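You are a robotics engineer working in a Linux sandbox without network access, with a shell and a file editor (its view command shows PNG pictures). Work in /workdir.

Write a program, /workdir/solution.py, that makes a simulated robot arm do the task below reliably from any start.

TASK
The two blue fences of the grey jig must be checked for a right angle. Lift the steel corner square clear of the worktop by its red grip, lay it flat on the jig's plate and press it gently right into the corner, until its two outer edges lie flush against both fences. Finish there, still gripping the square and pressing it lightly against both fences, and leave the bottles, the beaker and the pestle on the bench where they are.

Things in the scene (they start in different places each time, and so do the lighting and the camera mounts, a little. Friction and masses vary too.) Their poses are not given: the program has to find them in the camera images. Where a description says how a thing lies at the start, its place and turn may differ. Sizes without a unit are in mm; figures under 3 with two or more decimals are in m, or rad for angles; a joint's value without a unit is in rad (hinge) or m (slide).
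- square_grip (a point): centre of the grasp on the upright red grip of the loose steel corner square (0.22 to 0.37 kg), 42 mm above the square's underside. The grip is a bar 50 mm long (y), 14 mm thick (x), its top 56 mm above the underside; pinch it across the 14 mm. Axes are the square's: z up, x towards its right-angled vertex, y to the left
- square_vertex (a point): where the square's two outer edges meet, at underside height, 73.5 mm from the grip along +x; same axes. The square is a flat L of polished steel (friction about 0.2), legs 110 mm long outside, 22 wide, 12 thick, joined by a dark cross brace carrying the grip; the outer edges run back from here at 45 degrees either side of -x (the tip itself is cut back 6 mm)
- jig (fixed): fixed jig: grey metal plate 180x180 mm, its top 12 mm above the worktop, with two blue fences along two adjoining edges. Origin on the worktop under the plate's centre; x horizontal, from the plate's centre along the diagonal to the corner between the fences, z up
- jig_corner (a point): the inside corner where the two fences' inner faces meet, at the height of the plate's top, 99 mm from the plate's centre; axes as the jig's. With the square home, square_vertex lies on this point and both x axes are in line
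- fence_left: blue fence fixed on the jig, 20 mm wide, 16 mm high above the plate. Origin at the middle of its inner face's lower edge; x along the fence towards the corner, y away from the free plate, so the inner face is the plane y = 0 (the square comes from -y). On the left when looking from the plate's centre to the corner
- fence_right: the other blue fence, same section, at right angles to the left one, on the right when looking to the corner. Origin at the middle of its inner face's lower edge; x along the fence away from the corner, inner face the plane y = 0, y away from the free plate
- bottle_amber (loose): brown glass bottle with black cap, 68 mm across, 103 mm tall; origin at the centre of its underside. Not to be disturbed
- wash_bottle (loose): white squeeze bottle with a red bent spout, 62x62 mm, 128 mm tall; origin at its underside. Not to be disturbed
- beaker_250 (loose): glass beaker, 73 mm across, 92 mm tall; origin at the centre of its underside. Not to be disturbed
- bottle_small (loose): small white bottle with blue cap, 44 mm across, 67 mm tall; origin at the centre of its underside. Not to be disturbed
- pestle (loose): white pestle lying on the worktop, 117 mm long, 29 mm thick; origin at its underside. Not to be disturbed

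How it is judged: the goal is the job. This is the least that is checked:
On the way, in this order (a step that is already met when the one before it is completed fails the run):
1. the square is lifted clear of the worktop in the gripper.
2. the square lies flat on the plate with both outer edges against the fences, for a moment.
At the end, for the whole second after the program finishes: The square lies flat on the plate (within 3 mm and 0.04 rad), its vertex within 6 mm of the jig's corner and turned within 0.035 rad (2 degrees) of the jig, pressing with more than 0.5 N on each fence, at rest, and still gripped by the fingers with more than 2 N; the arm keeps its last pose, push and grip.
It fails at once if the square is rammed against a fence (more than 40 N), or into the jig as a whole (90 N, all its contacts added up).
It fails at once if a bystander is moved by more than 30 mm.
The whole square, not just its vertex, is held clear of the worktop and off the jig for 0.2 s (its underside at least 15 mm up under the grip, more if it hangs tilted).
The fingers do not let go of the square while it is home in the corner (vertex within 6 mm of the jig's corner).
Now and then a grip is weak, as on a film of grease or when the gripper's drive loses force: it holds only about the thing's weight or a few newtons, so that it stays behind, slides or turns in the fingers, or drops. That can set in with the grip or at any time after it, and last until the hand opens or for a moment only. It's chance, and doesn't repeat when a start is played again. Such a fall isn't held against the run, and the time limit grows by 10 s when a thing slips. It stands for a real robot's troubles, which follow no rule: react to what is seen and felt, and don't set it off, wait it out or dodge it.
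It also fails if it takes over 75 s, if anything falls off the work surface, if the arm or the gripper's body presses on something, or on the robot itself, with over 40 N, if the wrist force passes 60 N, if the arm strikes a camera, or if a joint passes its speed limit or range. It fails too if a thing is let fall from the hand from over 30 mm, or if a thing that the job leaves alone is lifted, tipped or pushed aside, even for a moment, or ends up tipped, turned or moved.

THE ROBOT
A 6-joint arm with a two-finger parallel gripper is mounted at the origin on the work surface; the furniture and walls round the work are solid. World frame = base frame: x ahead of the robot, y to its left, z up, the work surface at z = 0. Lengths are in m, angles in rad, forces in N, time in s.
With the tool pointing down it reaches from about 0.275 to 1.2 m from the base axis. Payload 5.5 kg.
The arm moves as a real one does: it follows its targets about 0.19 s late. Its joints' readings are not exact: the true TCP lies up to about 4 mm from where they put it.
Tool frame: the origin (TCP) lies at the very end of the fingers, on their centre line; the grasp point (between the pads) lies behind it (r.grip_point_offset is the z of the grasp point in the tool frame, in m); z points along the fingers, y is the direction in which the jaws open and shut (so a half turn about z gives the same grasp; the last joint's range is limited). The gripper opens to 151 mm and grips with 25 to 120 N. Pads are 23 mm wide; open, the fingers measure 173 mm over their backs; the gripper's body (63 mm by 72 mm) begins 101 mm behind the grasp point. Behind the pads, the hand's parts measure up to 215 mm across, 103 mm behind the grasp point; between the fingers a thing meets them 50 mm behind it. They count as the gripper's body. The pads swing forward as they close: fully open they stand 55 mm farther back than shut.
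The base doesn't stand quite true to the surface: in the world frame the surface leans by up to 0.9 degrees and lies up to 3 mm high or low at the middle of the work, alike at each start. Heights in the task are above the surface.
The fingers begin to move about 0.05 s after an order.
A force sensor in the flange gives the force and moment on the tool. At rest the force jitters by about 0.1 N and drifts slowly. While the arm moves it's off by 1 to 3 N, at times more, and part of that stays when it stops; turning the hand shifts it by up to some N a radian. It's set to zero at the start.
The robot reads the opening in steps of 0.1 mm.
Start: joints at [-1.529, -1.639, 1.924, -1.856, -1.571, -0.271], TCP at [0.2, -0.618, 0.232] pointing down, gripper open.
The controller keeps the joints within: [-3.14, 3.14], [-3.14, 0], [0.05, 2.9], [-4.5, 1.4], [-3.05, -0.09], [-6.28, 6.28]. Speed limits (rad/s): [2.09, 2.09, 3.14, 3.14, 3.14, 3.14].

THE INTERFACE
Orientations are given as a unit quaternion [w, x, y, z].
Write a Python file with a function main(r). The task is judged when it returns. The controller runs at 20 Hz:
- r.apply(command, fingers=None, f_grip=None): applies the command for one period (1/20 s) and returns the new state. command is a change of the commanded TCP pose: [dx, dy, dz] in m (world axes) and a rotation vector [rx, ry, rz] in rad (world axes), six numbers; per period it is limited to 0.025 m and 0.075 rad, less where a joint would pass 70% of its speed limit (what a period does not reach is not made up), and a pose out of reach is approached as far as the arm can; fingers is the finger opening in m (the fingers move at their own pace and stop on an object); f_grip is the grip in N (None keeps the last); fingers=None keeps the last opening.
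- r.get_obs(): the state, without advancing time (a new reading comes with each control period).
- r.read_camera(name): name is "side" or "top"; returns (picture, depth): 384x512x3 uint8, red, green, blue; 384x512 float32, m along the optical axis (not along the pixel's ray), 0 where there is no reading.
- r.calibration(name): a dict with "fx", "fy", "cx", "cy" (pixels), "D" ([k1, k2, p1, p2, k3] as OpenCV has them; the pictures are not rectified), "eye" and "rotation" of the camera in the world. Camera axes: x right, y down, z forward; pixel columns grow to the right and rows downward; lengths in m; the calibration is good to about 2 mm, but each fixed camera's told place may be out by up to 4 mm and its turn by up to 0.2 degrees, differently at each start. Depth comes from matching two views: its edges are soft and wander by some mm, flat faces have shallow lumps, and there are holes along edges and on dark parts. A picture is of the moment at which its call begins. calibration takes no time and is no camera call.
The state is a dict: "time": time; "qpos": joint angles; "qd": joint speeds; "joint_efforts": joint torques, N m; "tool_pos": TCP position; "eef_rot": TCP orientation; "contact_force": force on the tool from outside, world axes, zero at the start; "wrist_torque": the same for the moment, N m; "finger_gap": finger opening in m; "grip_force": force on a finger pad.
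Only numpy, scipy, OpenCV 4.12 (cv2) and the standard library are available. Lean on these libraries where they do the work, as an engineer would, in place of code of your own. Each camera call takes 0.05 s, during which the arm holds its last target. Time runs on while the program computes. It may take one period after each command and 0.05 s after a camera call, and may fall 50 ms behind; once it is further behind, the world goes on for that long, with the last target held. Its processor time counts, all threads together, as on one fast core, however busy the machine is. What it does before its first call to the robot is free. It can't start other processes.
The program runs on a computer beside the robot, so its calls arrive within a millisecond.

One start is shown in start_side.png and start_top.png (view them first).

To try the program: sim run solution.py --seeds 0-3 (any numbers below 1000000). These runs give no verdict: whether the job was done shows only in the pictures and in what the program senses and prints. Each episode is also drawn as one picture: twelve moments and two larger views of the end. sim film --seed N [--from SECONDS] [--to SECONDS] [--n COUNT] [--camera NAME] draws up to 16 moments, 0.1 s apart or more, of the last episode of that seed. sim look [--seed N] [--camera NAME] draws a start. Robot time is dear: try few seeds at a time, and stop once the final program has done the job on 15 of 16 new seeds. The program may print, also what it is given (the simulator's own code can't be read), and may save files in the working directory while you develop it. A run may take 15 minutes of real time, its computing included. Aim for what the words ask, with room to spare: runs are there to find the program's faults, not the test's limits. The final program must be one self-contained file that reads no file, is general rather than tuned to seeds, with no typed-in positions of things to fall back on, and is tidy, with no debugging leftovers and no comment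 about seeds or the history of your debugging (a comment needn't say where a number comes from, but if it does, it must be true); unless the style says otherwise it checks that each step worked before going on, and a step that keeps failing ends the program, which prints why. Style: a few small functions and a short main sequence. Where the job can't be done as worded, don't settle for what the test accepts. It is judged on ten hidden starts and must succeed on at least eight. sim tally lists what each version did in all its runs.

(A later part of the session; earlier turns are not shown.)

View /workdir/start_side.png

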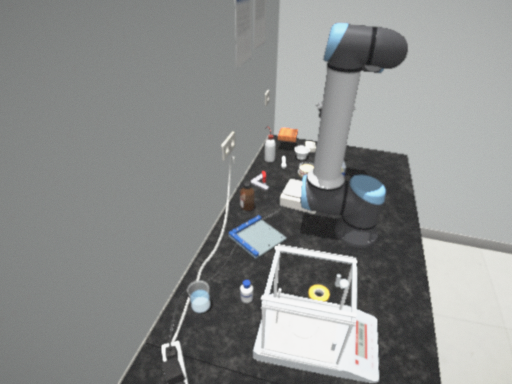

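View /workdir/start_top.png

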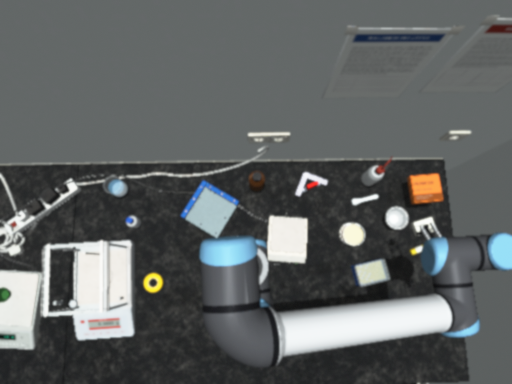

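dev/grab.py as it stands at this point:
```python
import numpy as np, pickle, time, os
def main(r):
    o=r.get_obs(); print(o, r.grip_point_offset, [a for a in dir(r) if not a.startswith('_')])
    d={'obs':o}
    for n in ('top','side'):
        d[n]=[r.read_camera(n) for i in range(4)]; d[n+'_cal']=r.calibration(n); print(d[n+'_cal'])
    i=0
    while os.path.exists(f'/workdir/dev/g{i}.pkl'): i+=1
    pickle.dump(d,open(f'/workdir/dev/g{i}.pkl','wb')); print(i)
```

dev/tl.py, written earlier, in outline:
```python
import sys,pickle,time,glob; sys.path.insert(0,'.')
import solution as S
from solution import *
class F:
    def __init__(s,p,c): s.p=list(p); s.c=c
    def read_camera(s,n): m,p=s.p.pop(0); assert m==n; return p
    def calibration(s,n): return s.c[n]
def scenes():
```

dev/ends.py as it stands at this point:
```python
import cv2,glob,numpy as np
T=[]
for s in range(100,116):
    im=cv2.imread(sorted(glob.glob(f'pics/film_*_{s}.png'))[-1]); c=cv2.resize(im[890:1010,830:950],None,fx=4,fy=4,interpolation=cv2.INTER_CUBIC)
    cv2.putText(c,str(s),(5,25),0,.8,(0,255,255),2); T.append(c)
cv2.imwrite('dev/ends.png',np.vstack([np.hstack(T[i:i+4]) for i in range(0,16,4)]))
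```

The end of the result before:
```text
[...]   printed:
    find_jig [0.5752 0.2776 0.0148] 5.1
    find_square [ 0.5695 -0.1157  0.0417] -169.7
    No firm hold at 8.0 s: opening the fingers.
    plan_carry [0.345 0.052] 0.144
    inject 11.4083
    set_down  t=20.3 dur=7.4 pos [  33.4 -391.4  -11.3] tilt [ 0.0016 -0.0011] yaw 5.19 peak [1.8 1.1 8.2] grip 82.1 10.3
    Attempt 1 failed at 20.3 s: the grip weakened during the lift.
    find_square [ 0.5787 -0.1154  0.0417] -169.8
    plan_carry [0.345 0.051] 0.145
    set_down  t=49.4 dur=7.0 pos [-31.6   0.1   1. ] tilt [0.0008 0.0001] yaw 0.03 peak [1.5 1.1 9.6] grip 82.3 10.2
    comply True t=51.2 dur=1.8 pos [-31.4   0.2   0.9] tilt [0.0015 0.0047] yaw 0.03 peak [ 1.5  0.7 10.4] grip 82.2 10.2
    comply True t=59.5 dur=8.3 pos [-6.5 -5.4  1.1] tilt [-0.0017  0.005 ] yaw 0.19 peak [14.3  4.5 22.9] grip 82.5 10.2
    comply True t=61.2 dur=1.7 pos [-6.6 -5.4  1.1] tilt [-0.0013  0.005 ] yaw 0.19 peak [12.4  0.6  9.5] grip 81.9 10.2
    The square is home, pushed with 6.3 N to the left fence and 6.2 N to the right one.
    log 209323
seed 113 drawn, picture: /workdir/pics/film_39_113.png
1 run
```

```bash
cd /workdir; for s in 200-203 204-207; do sim run solution.py --seeds $s | grep -v -e drawn -e printed; done
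```

```text
seed 200: ran (34.27 s, 0.32 s of it while the program computed)
  peaks (forces smoothed over 0.04 s; joint_speed as a share of its limit): {'wrist_N': 21.02, 'joint_speed': 0.51}
    The square is home, pushed with 6.4 N to the left fence and 6.3 N to the right one.
seed 201: ran (33.47 s, 0.22 s of it while the program computed)
  peaks (forces smoothed over 0.04 s; joint_speed as a share of its limit): {'wrist_N': 31.73, 'joint_speed': 0.37}
    The square is home, pushed with 6.3 N to the left fence and 6.1 N to the right one.
seed 202: ran (31.67 s, 0.32 s of it while the program computed)
  peaks (forces smoothed over 0.04 s; joint_speed as a share of its limit): {'wrist_N': 23.1, 'joint_speed': 0.3}
    The square is home, pushed with 6.1 N to the left fence and 6.3 N to the right one.
seed 203: ran (40.79 s, 0.34 s of it while the program computed)
  peaks (forces smoothed over 0.04 s; joint_speed as a share of its limit): {'wrist_N': 25.67, 'joint_speed': 0.42}
    The square is home, pushed with 6.2 N to the left fence and 6.2 N to the right one.
4 run
seed 204: ran (35.74 s, 0.34 s of it while the program computed)
  peaks (forces smoothed over 0.04 s; joint_speed as a share of its limit): {'wrist_N': 26.24, 'joint_speed': 0.52}
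    The square is home, pushed with 6.3 N to the left fence and 6.2 N to the right one.
seed 205: ran (33.94 s, 0.34 s of it while the program computed)
  peaks (forces smoothed over 0.04 s; joint_speed as a share of its limit): {'wrist_N': 19.59, 'joint_speed': 0.49}
    The square is home, pushed with 6.3 N to the left fence and 6.2 N to the right one.
seed 206: ran (33.12 s, 0.32 s of it while the program computed)
  peaks (forces smoothed over 0.04 s; joint_speed as a share of its limit): {'wrist_N': 23.28, 'joint_speed': 0.43}
    The square is home, pushed with 6.2 N to the left fence and 6.2 N to the right one.
seed 207: ran (34.33 s, 0.33 s of it while the program computed)
  peaks (forces smoothed over 0.04 s; joint_speed as a share of its limit): {'wrist_N': 24.11, 'joint_speed': 0.33}
    The square is home, pushed with 6.3 N to the left fence and 6.3 N to the right one.
4 run
```

```bash
cd /workdir; for s in 208-211 212-215; do sim run solution.py --seeds $s | grep -v -e drawn -e printed; done; sed -i 's/range(100,116)/range(200,216)/' dev/ends.py; python3 dev/ends.py; sim tally | tail -30
```

View /workdir/dev/ends.png

```text
seed 208: stopped at 17.05 s: the force at the wrist passed 60 N (17.05 s, 0.34 s of it while the program computed)
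  peaks (forces smoothed over 0.04 s; joint_speed as a share of its limit): {'wrist_N': 65.31, 'joint_speed': 0.53}
    Attempt 1 failed at 5.7 s: the hand came down on something.
    Attempt 2 failed at 17.0 s: the hand came down on something.
seed 209: ran (37.23 s, 0.28 s of it while the program computed)
  peaks (forces smoothed over 0.04 s; joint_speed as a share of its limit): {'wrist_N': 18.94, 'joint_speed': 0.55}
    The square is home, pushed with 6.2 N to the left fence and 6.1 N to the right one.
seed 210: ran (34.93 s, 0.33 s of it while the program computed)
  peaks (forces smoothed over 0.04 s; joint_speed as a share of its limit): {'wrist_N': 23.2, 'joint_speed': 0.34}
    The square is home, pushed with 6.0 N to the left fence and 6.3 N to the right one.
seed 211: ran (34.31 s, 0.26 s of it while the program computed)
  peaks (forces smoothed over 0.04 s; joint_speed as a share of its limit): {'wrist_N': 24.6, 'joint_speed': 0.37}
    The square is home, pushed with 6.3 N to the left fence and 6.2 N to the right one.
4 run
seed 212: ran (31.7 s, 0.35 s of it while the program computed)
  peaks (forces smoothed over 0.04 s; joint_speed as a share of its limit): {'wrist_N': 23.58, 'joint_speed': 0.53}
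    The square is home, pushed with 6.2 N to the left fence and 6.4 N to the right one.
seed 213: ran (32.98 s, 0.28 s of it while the program computed)
  peaks (forces smoothed over 0.04 s; joint_speed as a share of its limit): {'wrist_N': 24.45, 'joint_speed': 0.52}
    The square is home, pushed with 6.4 N to the left fence and 6.2 N to the right one.
seed 214: ran (32.79 s, 0.24 s of it while the program computed)
  peaks (forces smoothed over 0.04 s; joint_speed as a share of its limit): {'wrist_N': 23.93, 'joint_speed': 0.4}
    The square is home, pushed with 6.2 N to the left fence and 6.3 N to the right one.
seed 215: ran (32.41 s, 0.36 s of it while the program computed)
  peaks (forces smoothed over 0.04 s; joint_speed as a share of its limit): {'wrist_N': 21.99, 'joint_speed': 0.42}
    The square is home, pushed with 6.2 N to the left fence and 6.3 N to the right one.
4 run
versions 1-2: 8 runs
version 3, dev/t.py: 4 runs, on seeds 1-4; peak wrist force 22 N, highest fall 0 mm, largest shift of a thing to be left alone 0 mm
version 4, dev/t.py: 2 runs, on seeds 2-3; peak wrist force 25 N, highest fall 0 mm, largest shift of a thing to be left alone 0 mm
version 5, dev/t.py: 2 runs, on seeds 2-3; peak wrist force 20 N, highest fall 0 mm, largest shift of a thing to be left alone 0 mm
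version 6, dev/tA.py: 1 runs, on seeds 6; peak wrist force 26 N, highest fall 10 mm, largest shift of a thing to be left alone 0 mm
version 7, dev/tB.py: 1 runs, on seeds 7; peak wrist force 24 N, highest fall 0 mm, largest shift of a thing to be left alone 0 mm
version 8, dev/tC.py: 1 runs, on seeds 8; peak wrist force 17 N, highest fall 85 mm, largest shift of a thing to be left alone 0 mm
version 9, dev/tB.py: 1 runs, on seeds 9; peak wrist force 23 N, highest fall 0 mm, largest shift of a thing to be left alone 0 mm
version 10, dev/tB.py: 1 runs, on seeds 9; peak wrist force 27 N, highest fall 0 mm, largest shift of a thing to be left alone 0 mm
version 11, solution.py: 16 runs, on seeds 100-115; peak wrist force 41 N, highest fall 0 mm, largest shift of a thing to be left alone 0 mm
version 12, dev/tD.py: 1 runs, on seeds 113; peak wrist force 40 N, highest fall 0 mm, largest shift of a thing to be left alone 0 mm
version 13, dev/tD.py: 1 runs, on seeds 113; peak wrist force 24 N, highest fall 0 mm, largest shift of a thing to be left alone 0 mm
version 14, solution.py as it stands: 16 runs, on seeds 200-215; peak wrist force 65 N, highest fall 0 mm, largest shift of a thing to be left alone 4 mm
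```

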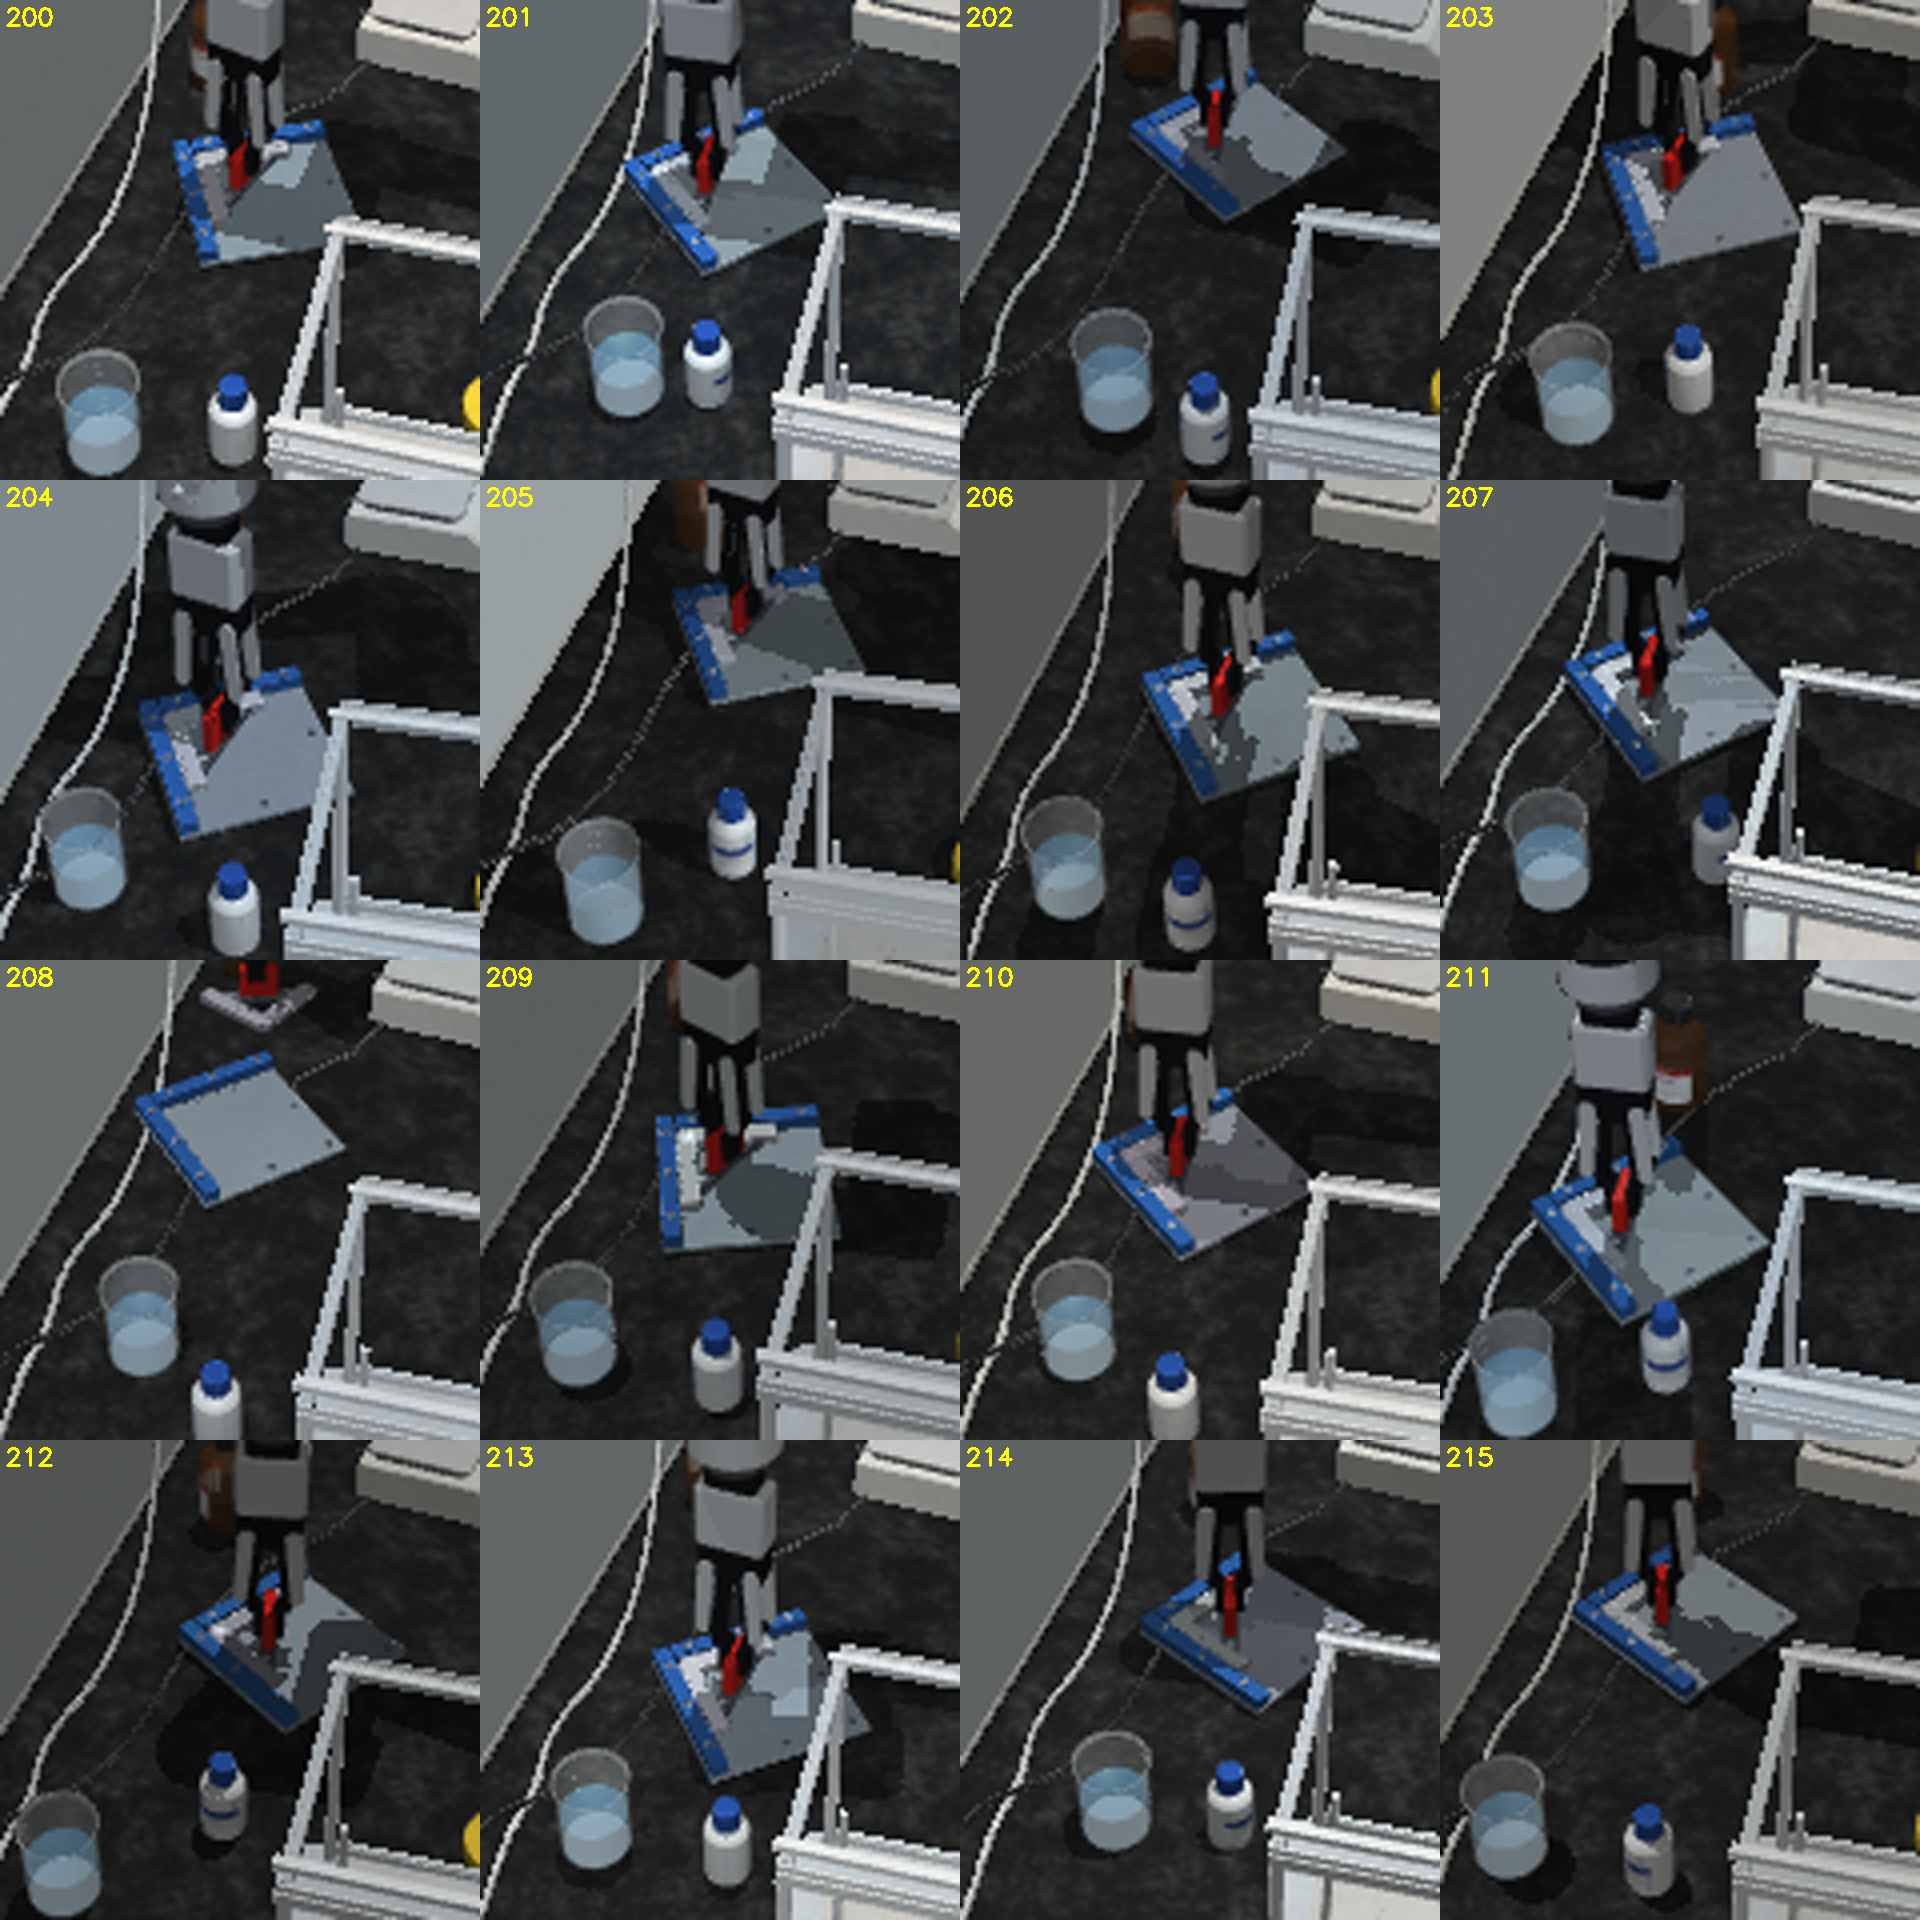

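```bash
cd /workdir; ls pics | grep -e _208 -e _201; sim tally --help; sim look --seed 208 --camera top; sim film --seed 208 --from 4.6 --to 6.0 --n 4 --camera side; sim run dev/grab.py --seeds 208 | tail -2; ls -t pics | head -3
```

```text
film_43_201.png
film_51_208.png
usage: sim tally [-h] [program]

positional arguments:
  program

options:
  -h, --help  show this help message and exit
picture: /workdir/pics/look_1.png
picture: /workdir/pics/part_0_208.png
    7
1 run
part_0_208.png
look_1.png
film_55_215.png
```

View /workdir/pics/film_51_208.png

View /workdir/pics/look_1.png

View /workdir/pics/part_0_208.png

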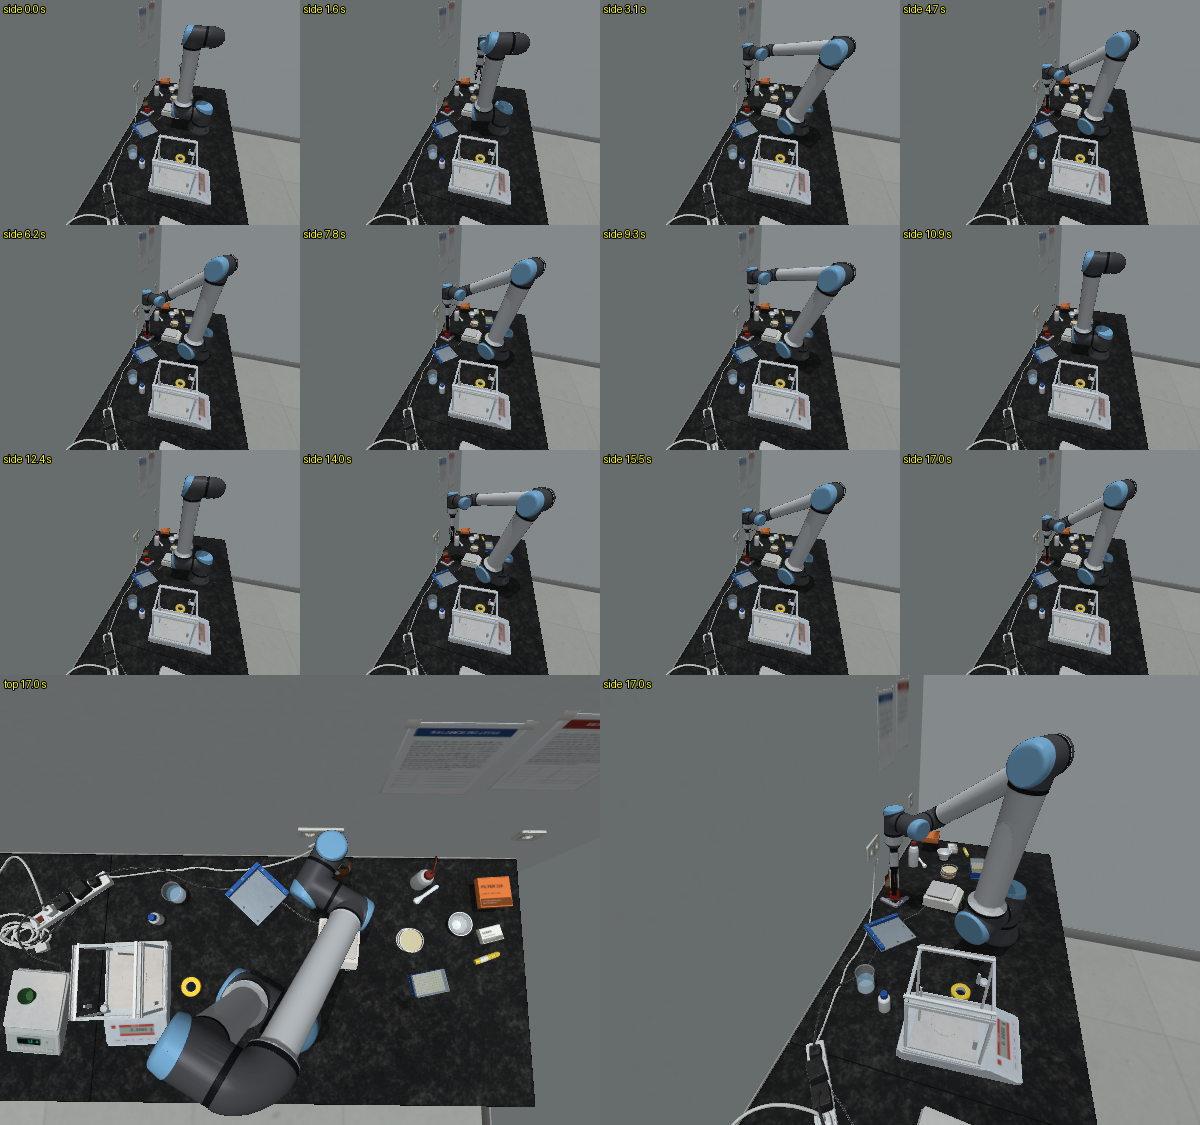

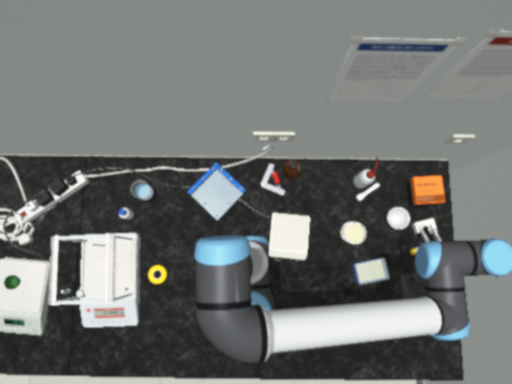

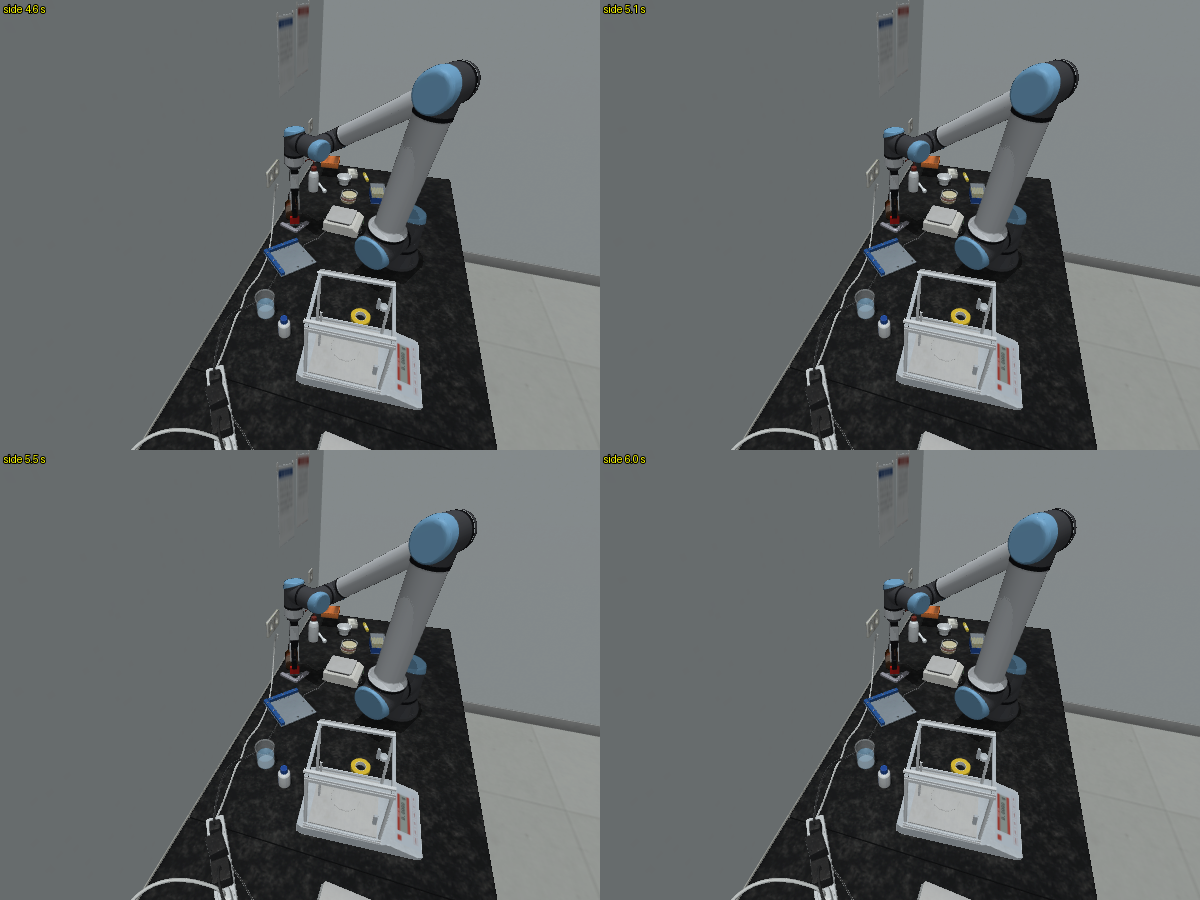

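```bash
cd /workdir; cat > dev/t208.py <<'E'
import sys; sys.path.insert(0,'dev')
from tl import *
for f,r in scenes():
    v=look(r,'top'); s=look(r,'side'); pl=(v.plane+s.plane)/2
    p,A=find_square(v,pl); loc=A.inv().apply((v.cloud-p).reshape(-1,3)); h=v.height.ravel()
    m=(h>.075)&(h<.3)&(abs(loc[:,1])<.025); print(f,p.round(3),'nearest in jaw line',abs(loc[m,0]).min().round(3) if m.any() else None)
    if f.endswith('g7.pkl'):
        print(A.as_euler('xyz',degrees=True)); c=(h>.125)&(np.linalg.norm(loc[:,:2],axis=1)<.11); print('cap',loc[c].mean(0),h[c].max(),np.ptp(loc[c],axis=0))
        G=np.full((21,21),0.)
        for q,z in zip(loc,h):
            i,j=np.round(q[:2]/.006+[20,10]) if np.isfinite(z) else (-1,-1)
            if 0<=i<21 and 0<=j<21: G[int(i),int(j)]=max(G[int(i),int(j)],z*1e3)
        np.set_printoptions(linewidth=200); print(np.c_[np.arange(-120,1,6),G].astype(int))
E
python3 dev/t208.py; mkdir -p dev/looks; time (for s in $(seq 300 347); do f=$(sim look --seed $s --camera top | awk '{print $2}'); mv $f dev/looks/$s.png; done)
python3 - <<'E'
import cv2,numpy as np
T=[cv2.resize(cv2.imread(f'/workdir/dev/looks/{s}.png')[145:235,225:385],None,fx=2,fy=2,interpolation=cv2.INTER_CUBIC) for s in range(300,348)]
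for s,t in zip(range(300,348),T): cv2.putText(t,str(s),(3,14),0,.5,(0,255,255),1)
cv2.imwrite('/workdir/dev/L.png',np.vstack([np.hstack(T[i:i+6]) for i in range(0,48,6)]))
E
```

View /workdir/dev/L.png

```text
dev/g0.pkl [ 0.47  -0.288  0.041] nearest in jaw line 0.377
dev/g1.pkl [ 0.496 -0.192  0.04 ] nearest in jaw line 0.145
dev/g2.pkl [ 0.424 -0.369  0.042] nearest in jaw line 0.214
dev/g3.pkl [ 0.494 -0.204  0.041] nearest in jaw line 0.143
dev/g4.pkl [ 0.496 -0.387  0.034] nearest in jaw line 0.149
dev/g5.pkl [ 0.47  -0.346  0.037] nearest in jaw line 0.177
dev/g6.pkl [ 0.569 -0.116  0.042] nearest in jaw line 0.048
dev/g7.pkl [ 0.529 -0.101  0.037] nearest in jaw line 0.044
[  0.12090798  -0.61019729 112.44364446]
cap [-0.03822741 -0.09365927  0.6929588 ] 1.018475946817809 [0.11703051 0.11642545 0.89334133]
[[-120 1019  396   19    0   25    0   43    0   45   27   28   29   16    0    0    0    0    0    0    0    2]
 [-114 1019   18    0   36   60   57    0   59    0   56    0    0    0    3    0    0    2    0    0    0    3]
 [-108  763   24    0   52    0    0    0   81   73   83   65   53   49   16    0    0    0    0    0    0    0]
 [-102    0   30    0    0    0   86   85    0   90   99   87   90   79   52   13    1    0    0    0    0    0]
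 [ -96   20    0    0    0   82   88    0  111  119    0  108  102    0    0   50    3    1    5    2    2    0]
 [ -90    0   42   45    0  100    0  119  120  127  121  121  111   98   78   62   43    2    2    2    1    0]
 [ -84   29   32    0    0    0  112    0  127  138  135  128  120  110   95   82   47    4    2    0    3    2]
 [ -78   17   34   47   77  107    0  132  137  144  138  135  125  112  102   91   70    1    3    5    5    3]
 [ -72    0   38    0    0    0  120  127  140  143  142  140  135  109  103   94   65    1    2    6    4    4]
 [ -66    4   21   33   69   88  105  134  139  142  138  139  130  109  104   92   11    4    1    3    3    0]
 [ -60    2   14    5   68   89  109  117  134  137  142  135  119  108  104   77    5    4    1    4    4    0]
 [ -54    0    2    3   16   65   90  108  119  118  129  109  102  100   83   10    0    1    3    2    0    1]
 [ -48    0    1    3    9   21   53   80   98   97  104  102   97   86    3    3    1    3    1    2    2    1]
 [ -42    2    1    0    6    4    9   26   49   72   67   83   55    0    4    2    0    2    4    1    0    1]
 [ -36    1    1    1    5    4    1    5    5    6   12    5    2    2    1    3    3    3    3    3    5    0]
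 [ -30    0    1    3    2    4    2    4    4    5    4    4    0    5    7    4    0    2    5    1    4    3]
 [ -24    0    0    2    7    1    4    2    7    5    5    3    7    7    8    7    4    3    2    5    1    6]
 [ -18    1    0    1    4    7    5    9    9    7    7   13    8   17    8    8    7    4    4    3    2    6]
 [ -12    5    6    6    3    0   17   17   23   13   16   20   21   21   21   17   17    6    8    4    5    9]
 [  -6    7    9    9    8   13   12   29   38   35   40   26   43   47   30   41   26    8   14   11   12   10]
 [   0    8   10   12    9   14   12   35   45   45   47   48   53   54   56   49   32   21   14   10   11   12]]
dev/run_172464.pkl0 [ 0.456 -0.155  0.036] nearest in jaw line 0.09
dev/run_172464.pkl1 [0.355 0.29  0.054] nearest in jaw line 0.116
dev/run_174996.pkl0 [ 0.431 -0.335  0.046] nearest in jaw line 0.335
dev/run_174996.pkl1 [0.358 0.133 0.049] nearest in jaw line 0.074
dev/run_184820.pkl0 [ 0.486 -0.263  0.04 ] nearest in jaw line 0.181
dev/run_184820.pkl1 [0.411 0.197 0.055] nearest in jaw line 0.117
dev/run_184820.pkl2 [0.411 0.197 0.055] nearest in jaw line 0.139
dev/run_185106.pkl0 [ 0.496 -0.192  0.04 ] nearest in jaw line 0.145
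dev/run_200374.pkl0 [ 0.494 -0.204  0.041] nearest in jaw line 0.143
dev/run_200551.pkl0 [ 0.424 -0.369  0.042] nearest in jaw line 0.213
dev/run_202134.pkl0 [ 0.47  -0.346  0.036] nearest in jaw line 0.177
dev/run_202167.pkl0 [ 0.487 -0.253  0.04 ] nearest in jaw line 0.144
dev/run_209323.pkl0 [ 0.57  -0.116  0.042] nearest in jaw line 0.048
dev/run_209323.pkl1 [ 0.579 -0.115  0.042] nearest in jaw line 0.038

real	1m50.516s
user	0m1.696s
sys	0m0.432s
```

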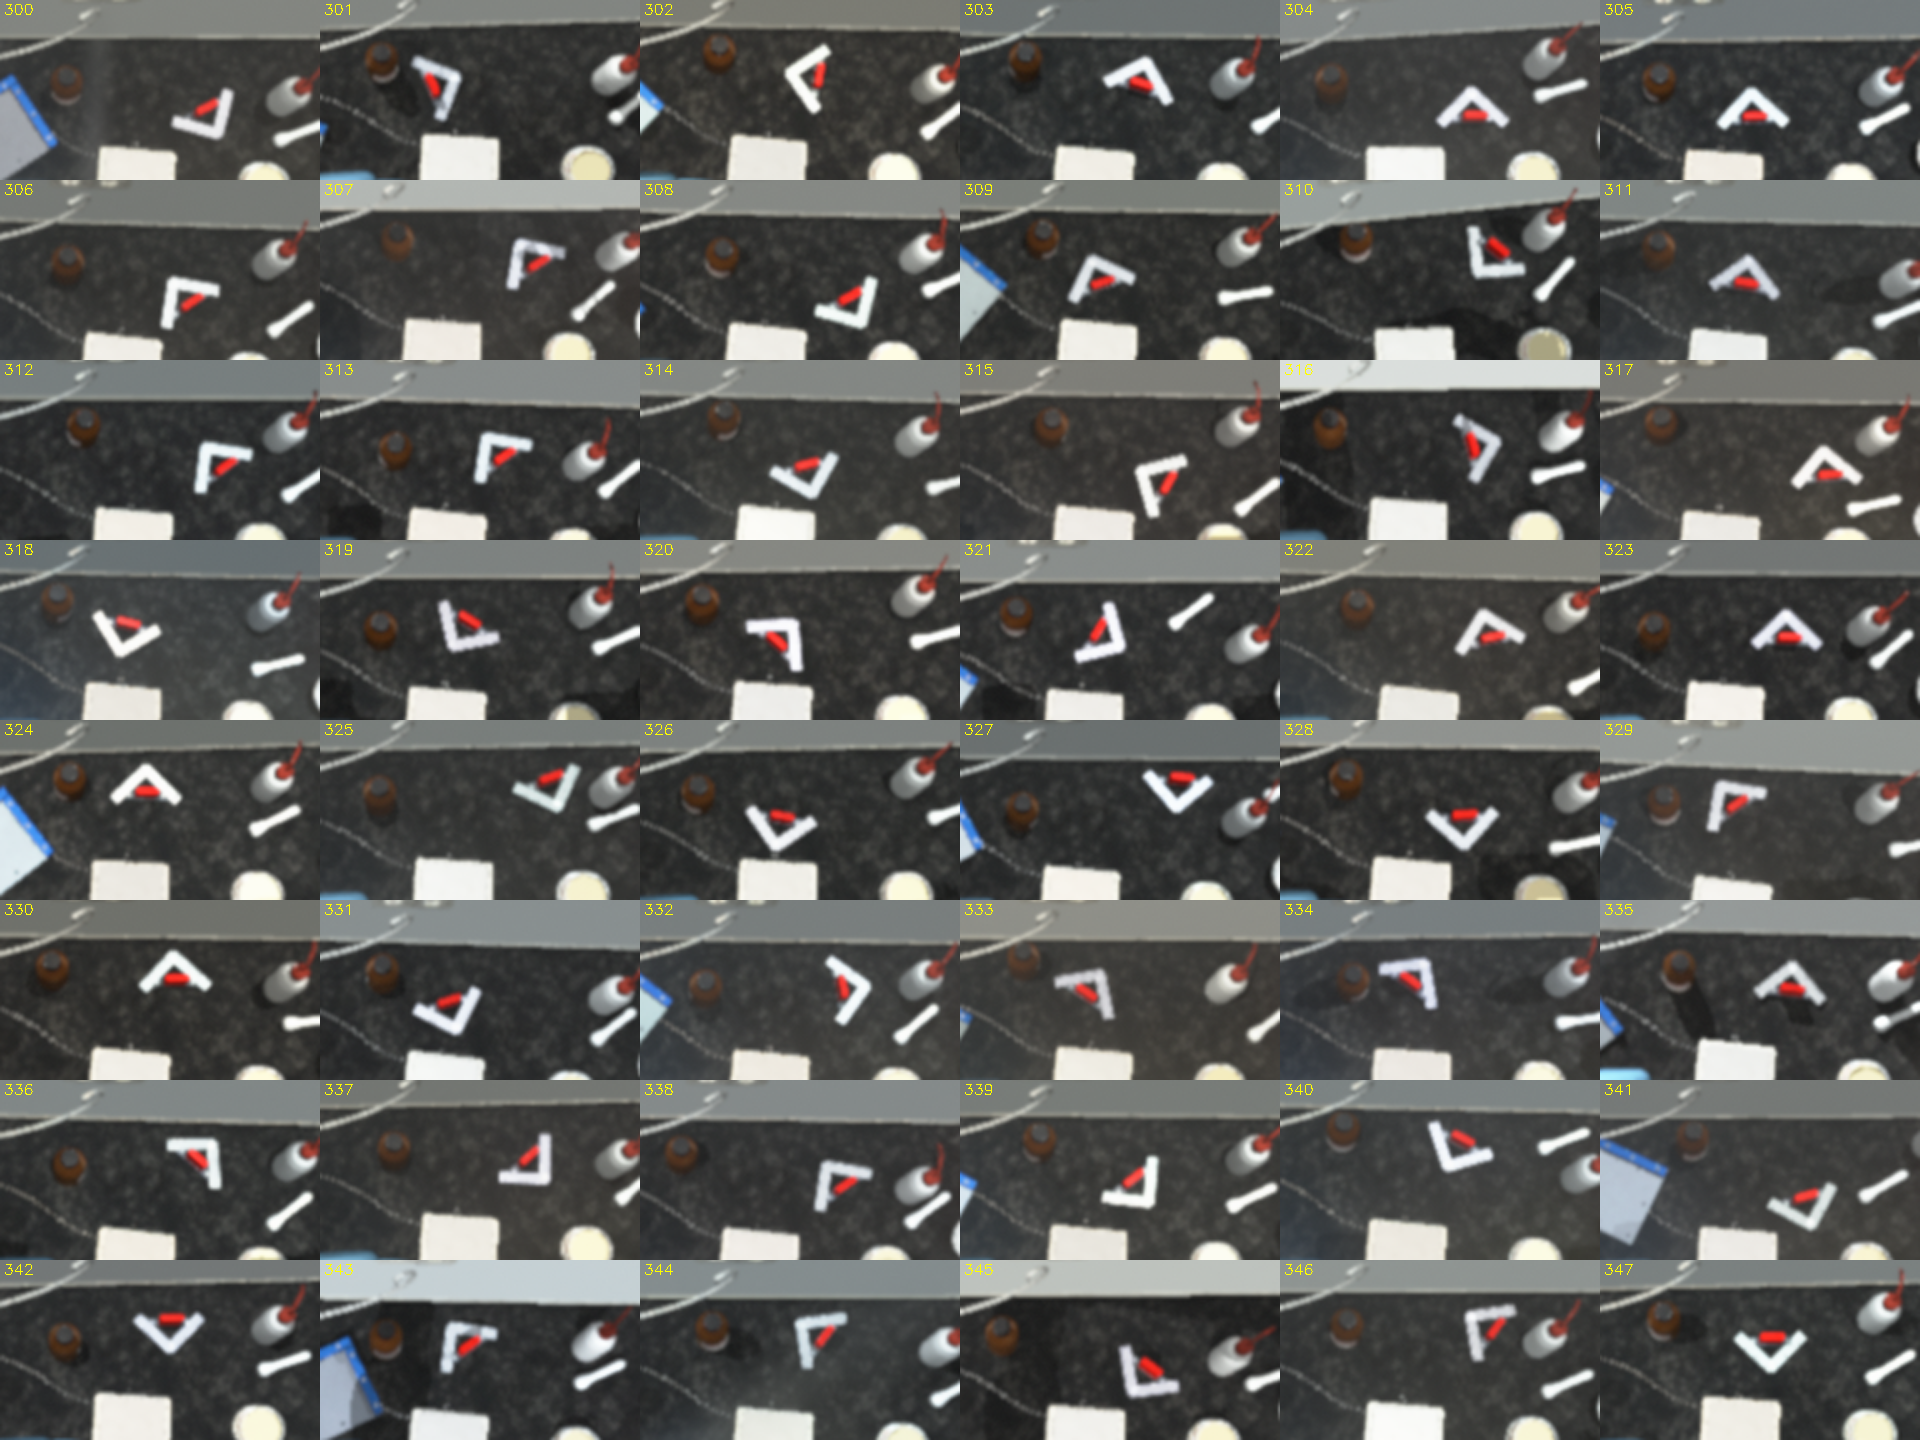

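```bash
cd /workdir; (cat solution.py; echo "# replay") > dev/replay.py; sim run dev/replay.py --seeds 208 | grep -v drawn; sim tally | tail -4; python3 -m py_compile solution.py && grep -n -i -e seed -e "open(" -e debug solution.py; wc -l solution.py
```

```text
seed 208: stopped at 17.05 s: the force at the wrist passed 60 N (17.05 s, 0.4 s of it while the program computed)
  peaks (forces smoothed over 0.04 s; joint_speed as a share of its limit): {'wrist_N': 64.73, 'joint_speed': 0.53}
  printed:
    Attempt 1 failed at 5.7 s: the hand came down on something.
1 run
version 12, dev/tD.py: 1 runs, on seeds 113; peak wrist force 40 N, highest fall 0 mm, largest shift of a thing to be left alone 0 mm
version 13, dev/tD.py: 1 runs, on seeds 113; peak wrist force 24 N, highest fall 0 mm, largest shift of a thing to be left alone 0 mm
version 14, solution.py as it stands: 16 runs, on seeds 200-215; peak wrist force 65 N, highest fall 0 mm, largest shift of a thing to be left alone 4 mm
version 15, dev/replay.py: 1 runs, on seeds 208; peak wrist force 65 N, highest fall 0 mm, largest shift of a thing to be left alone 4 mm
418 solution.py
```

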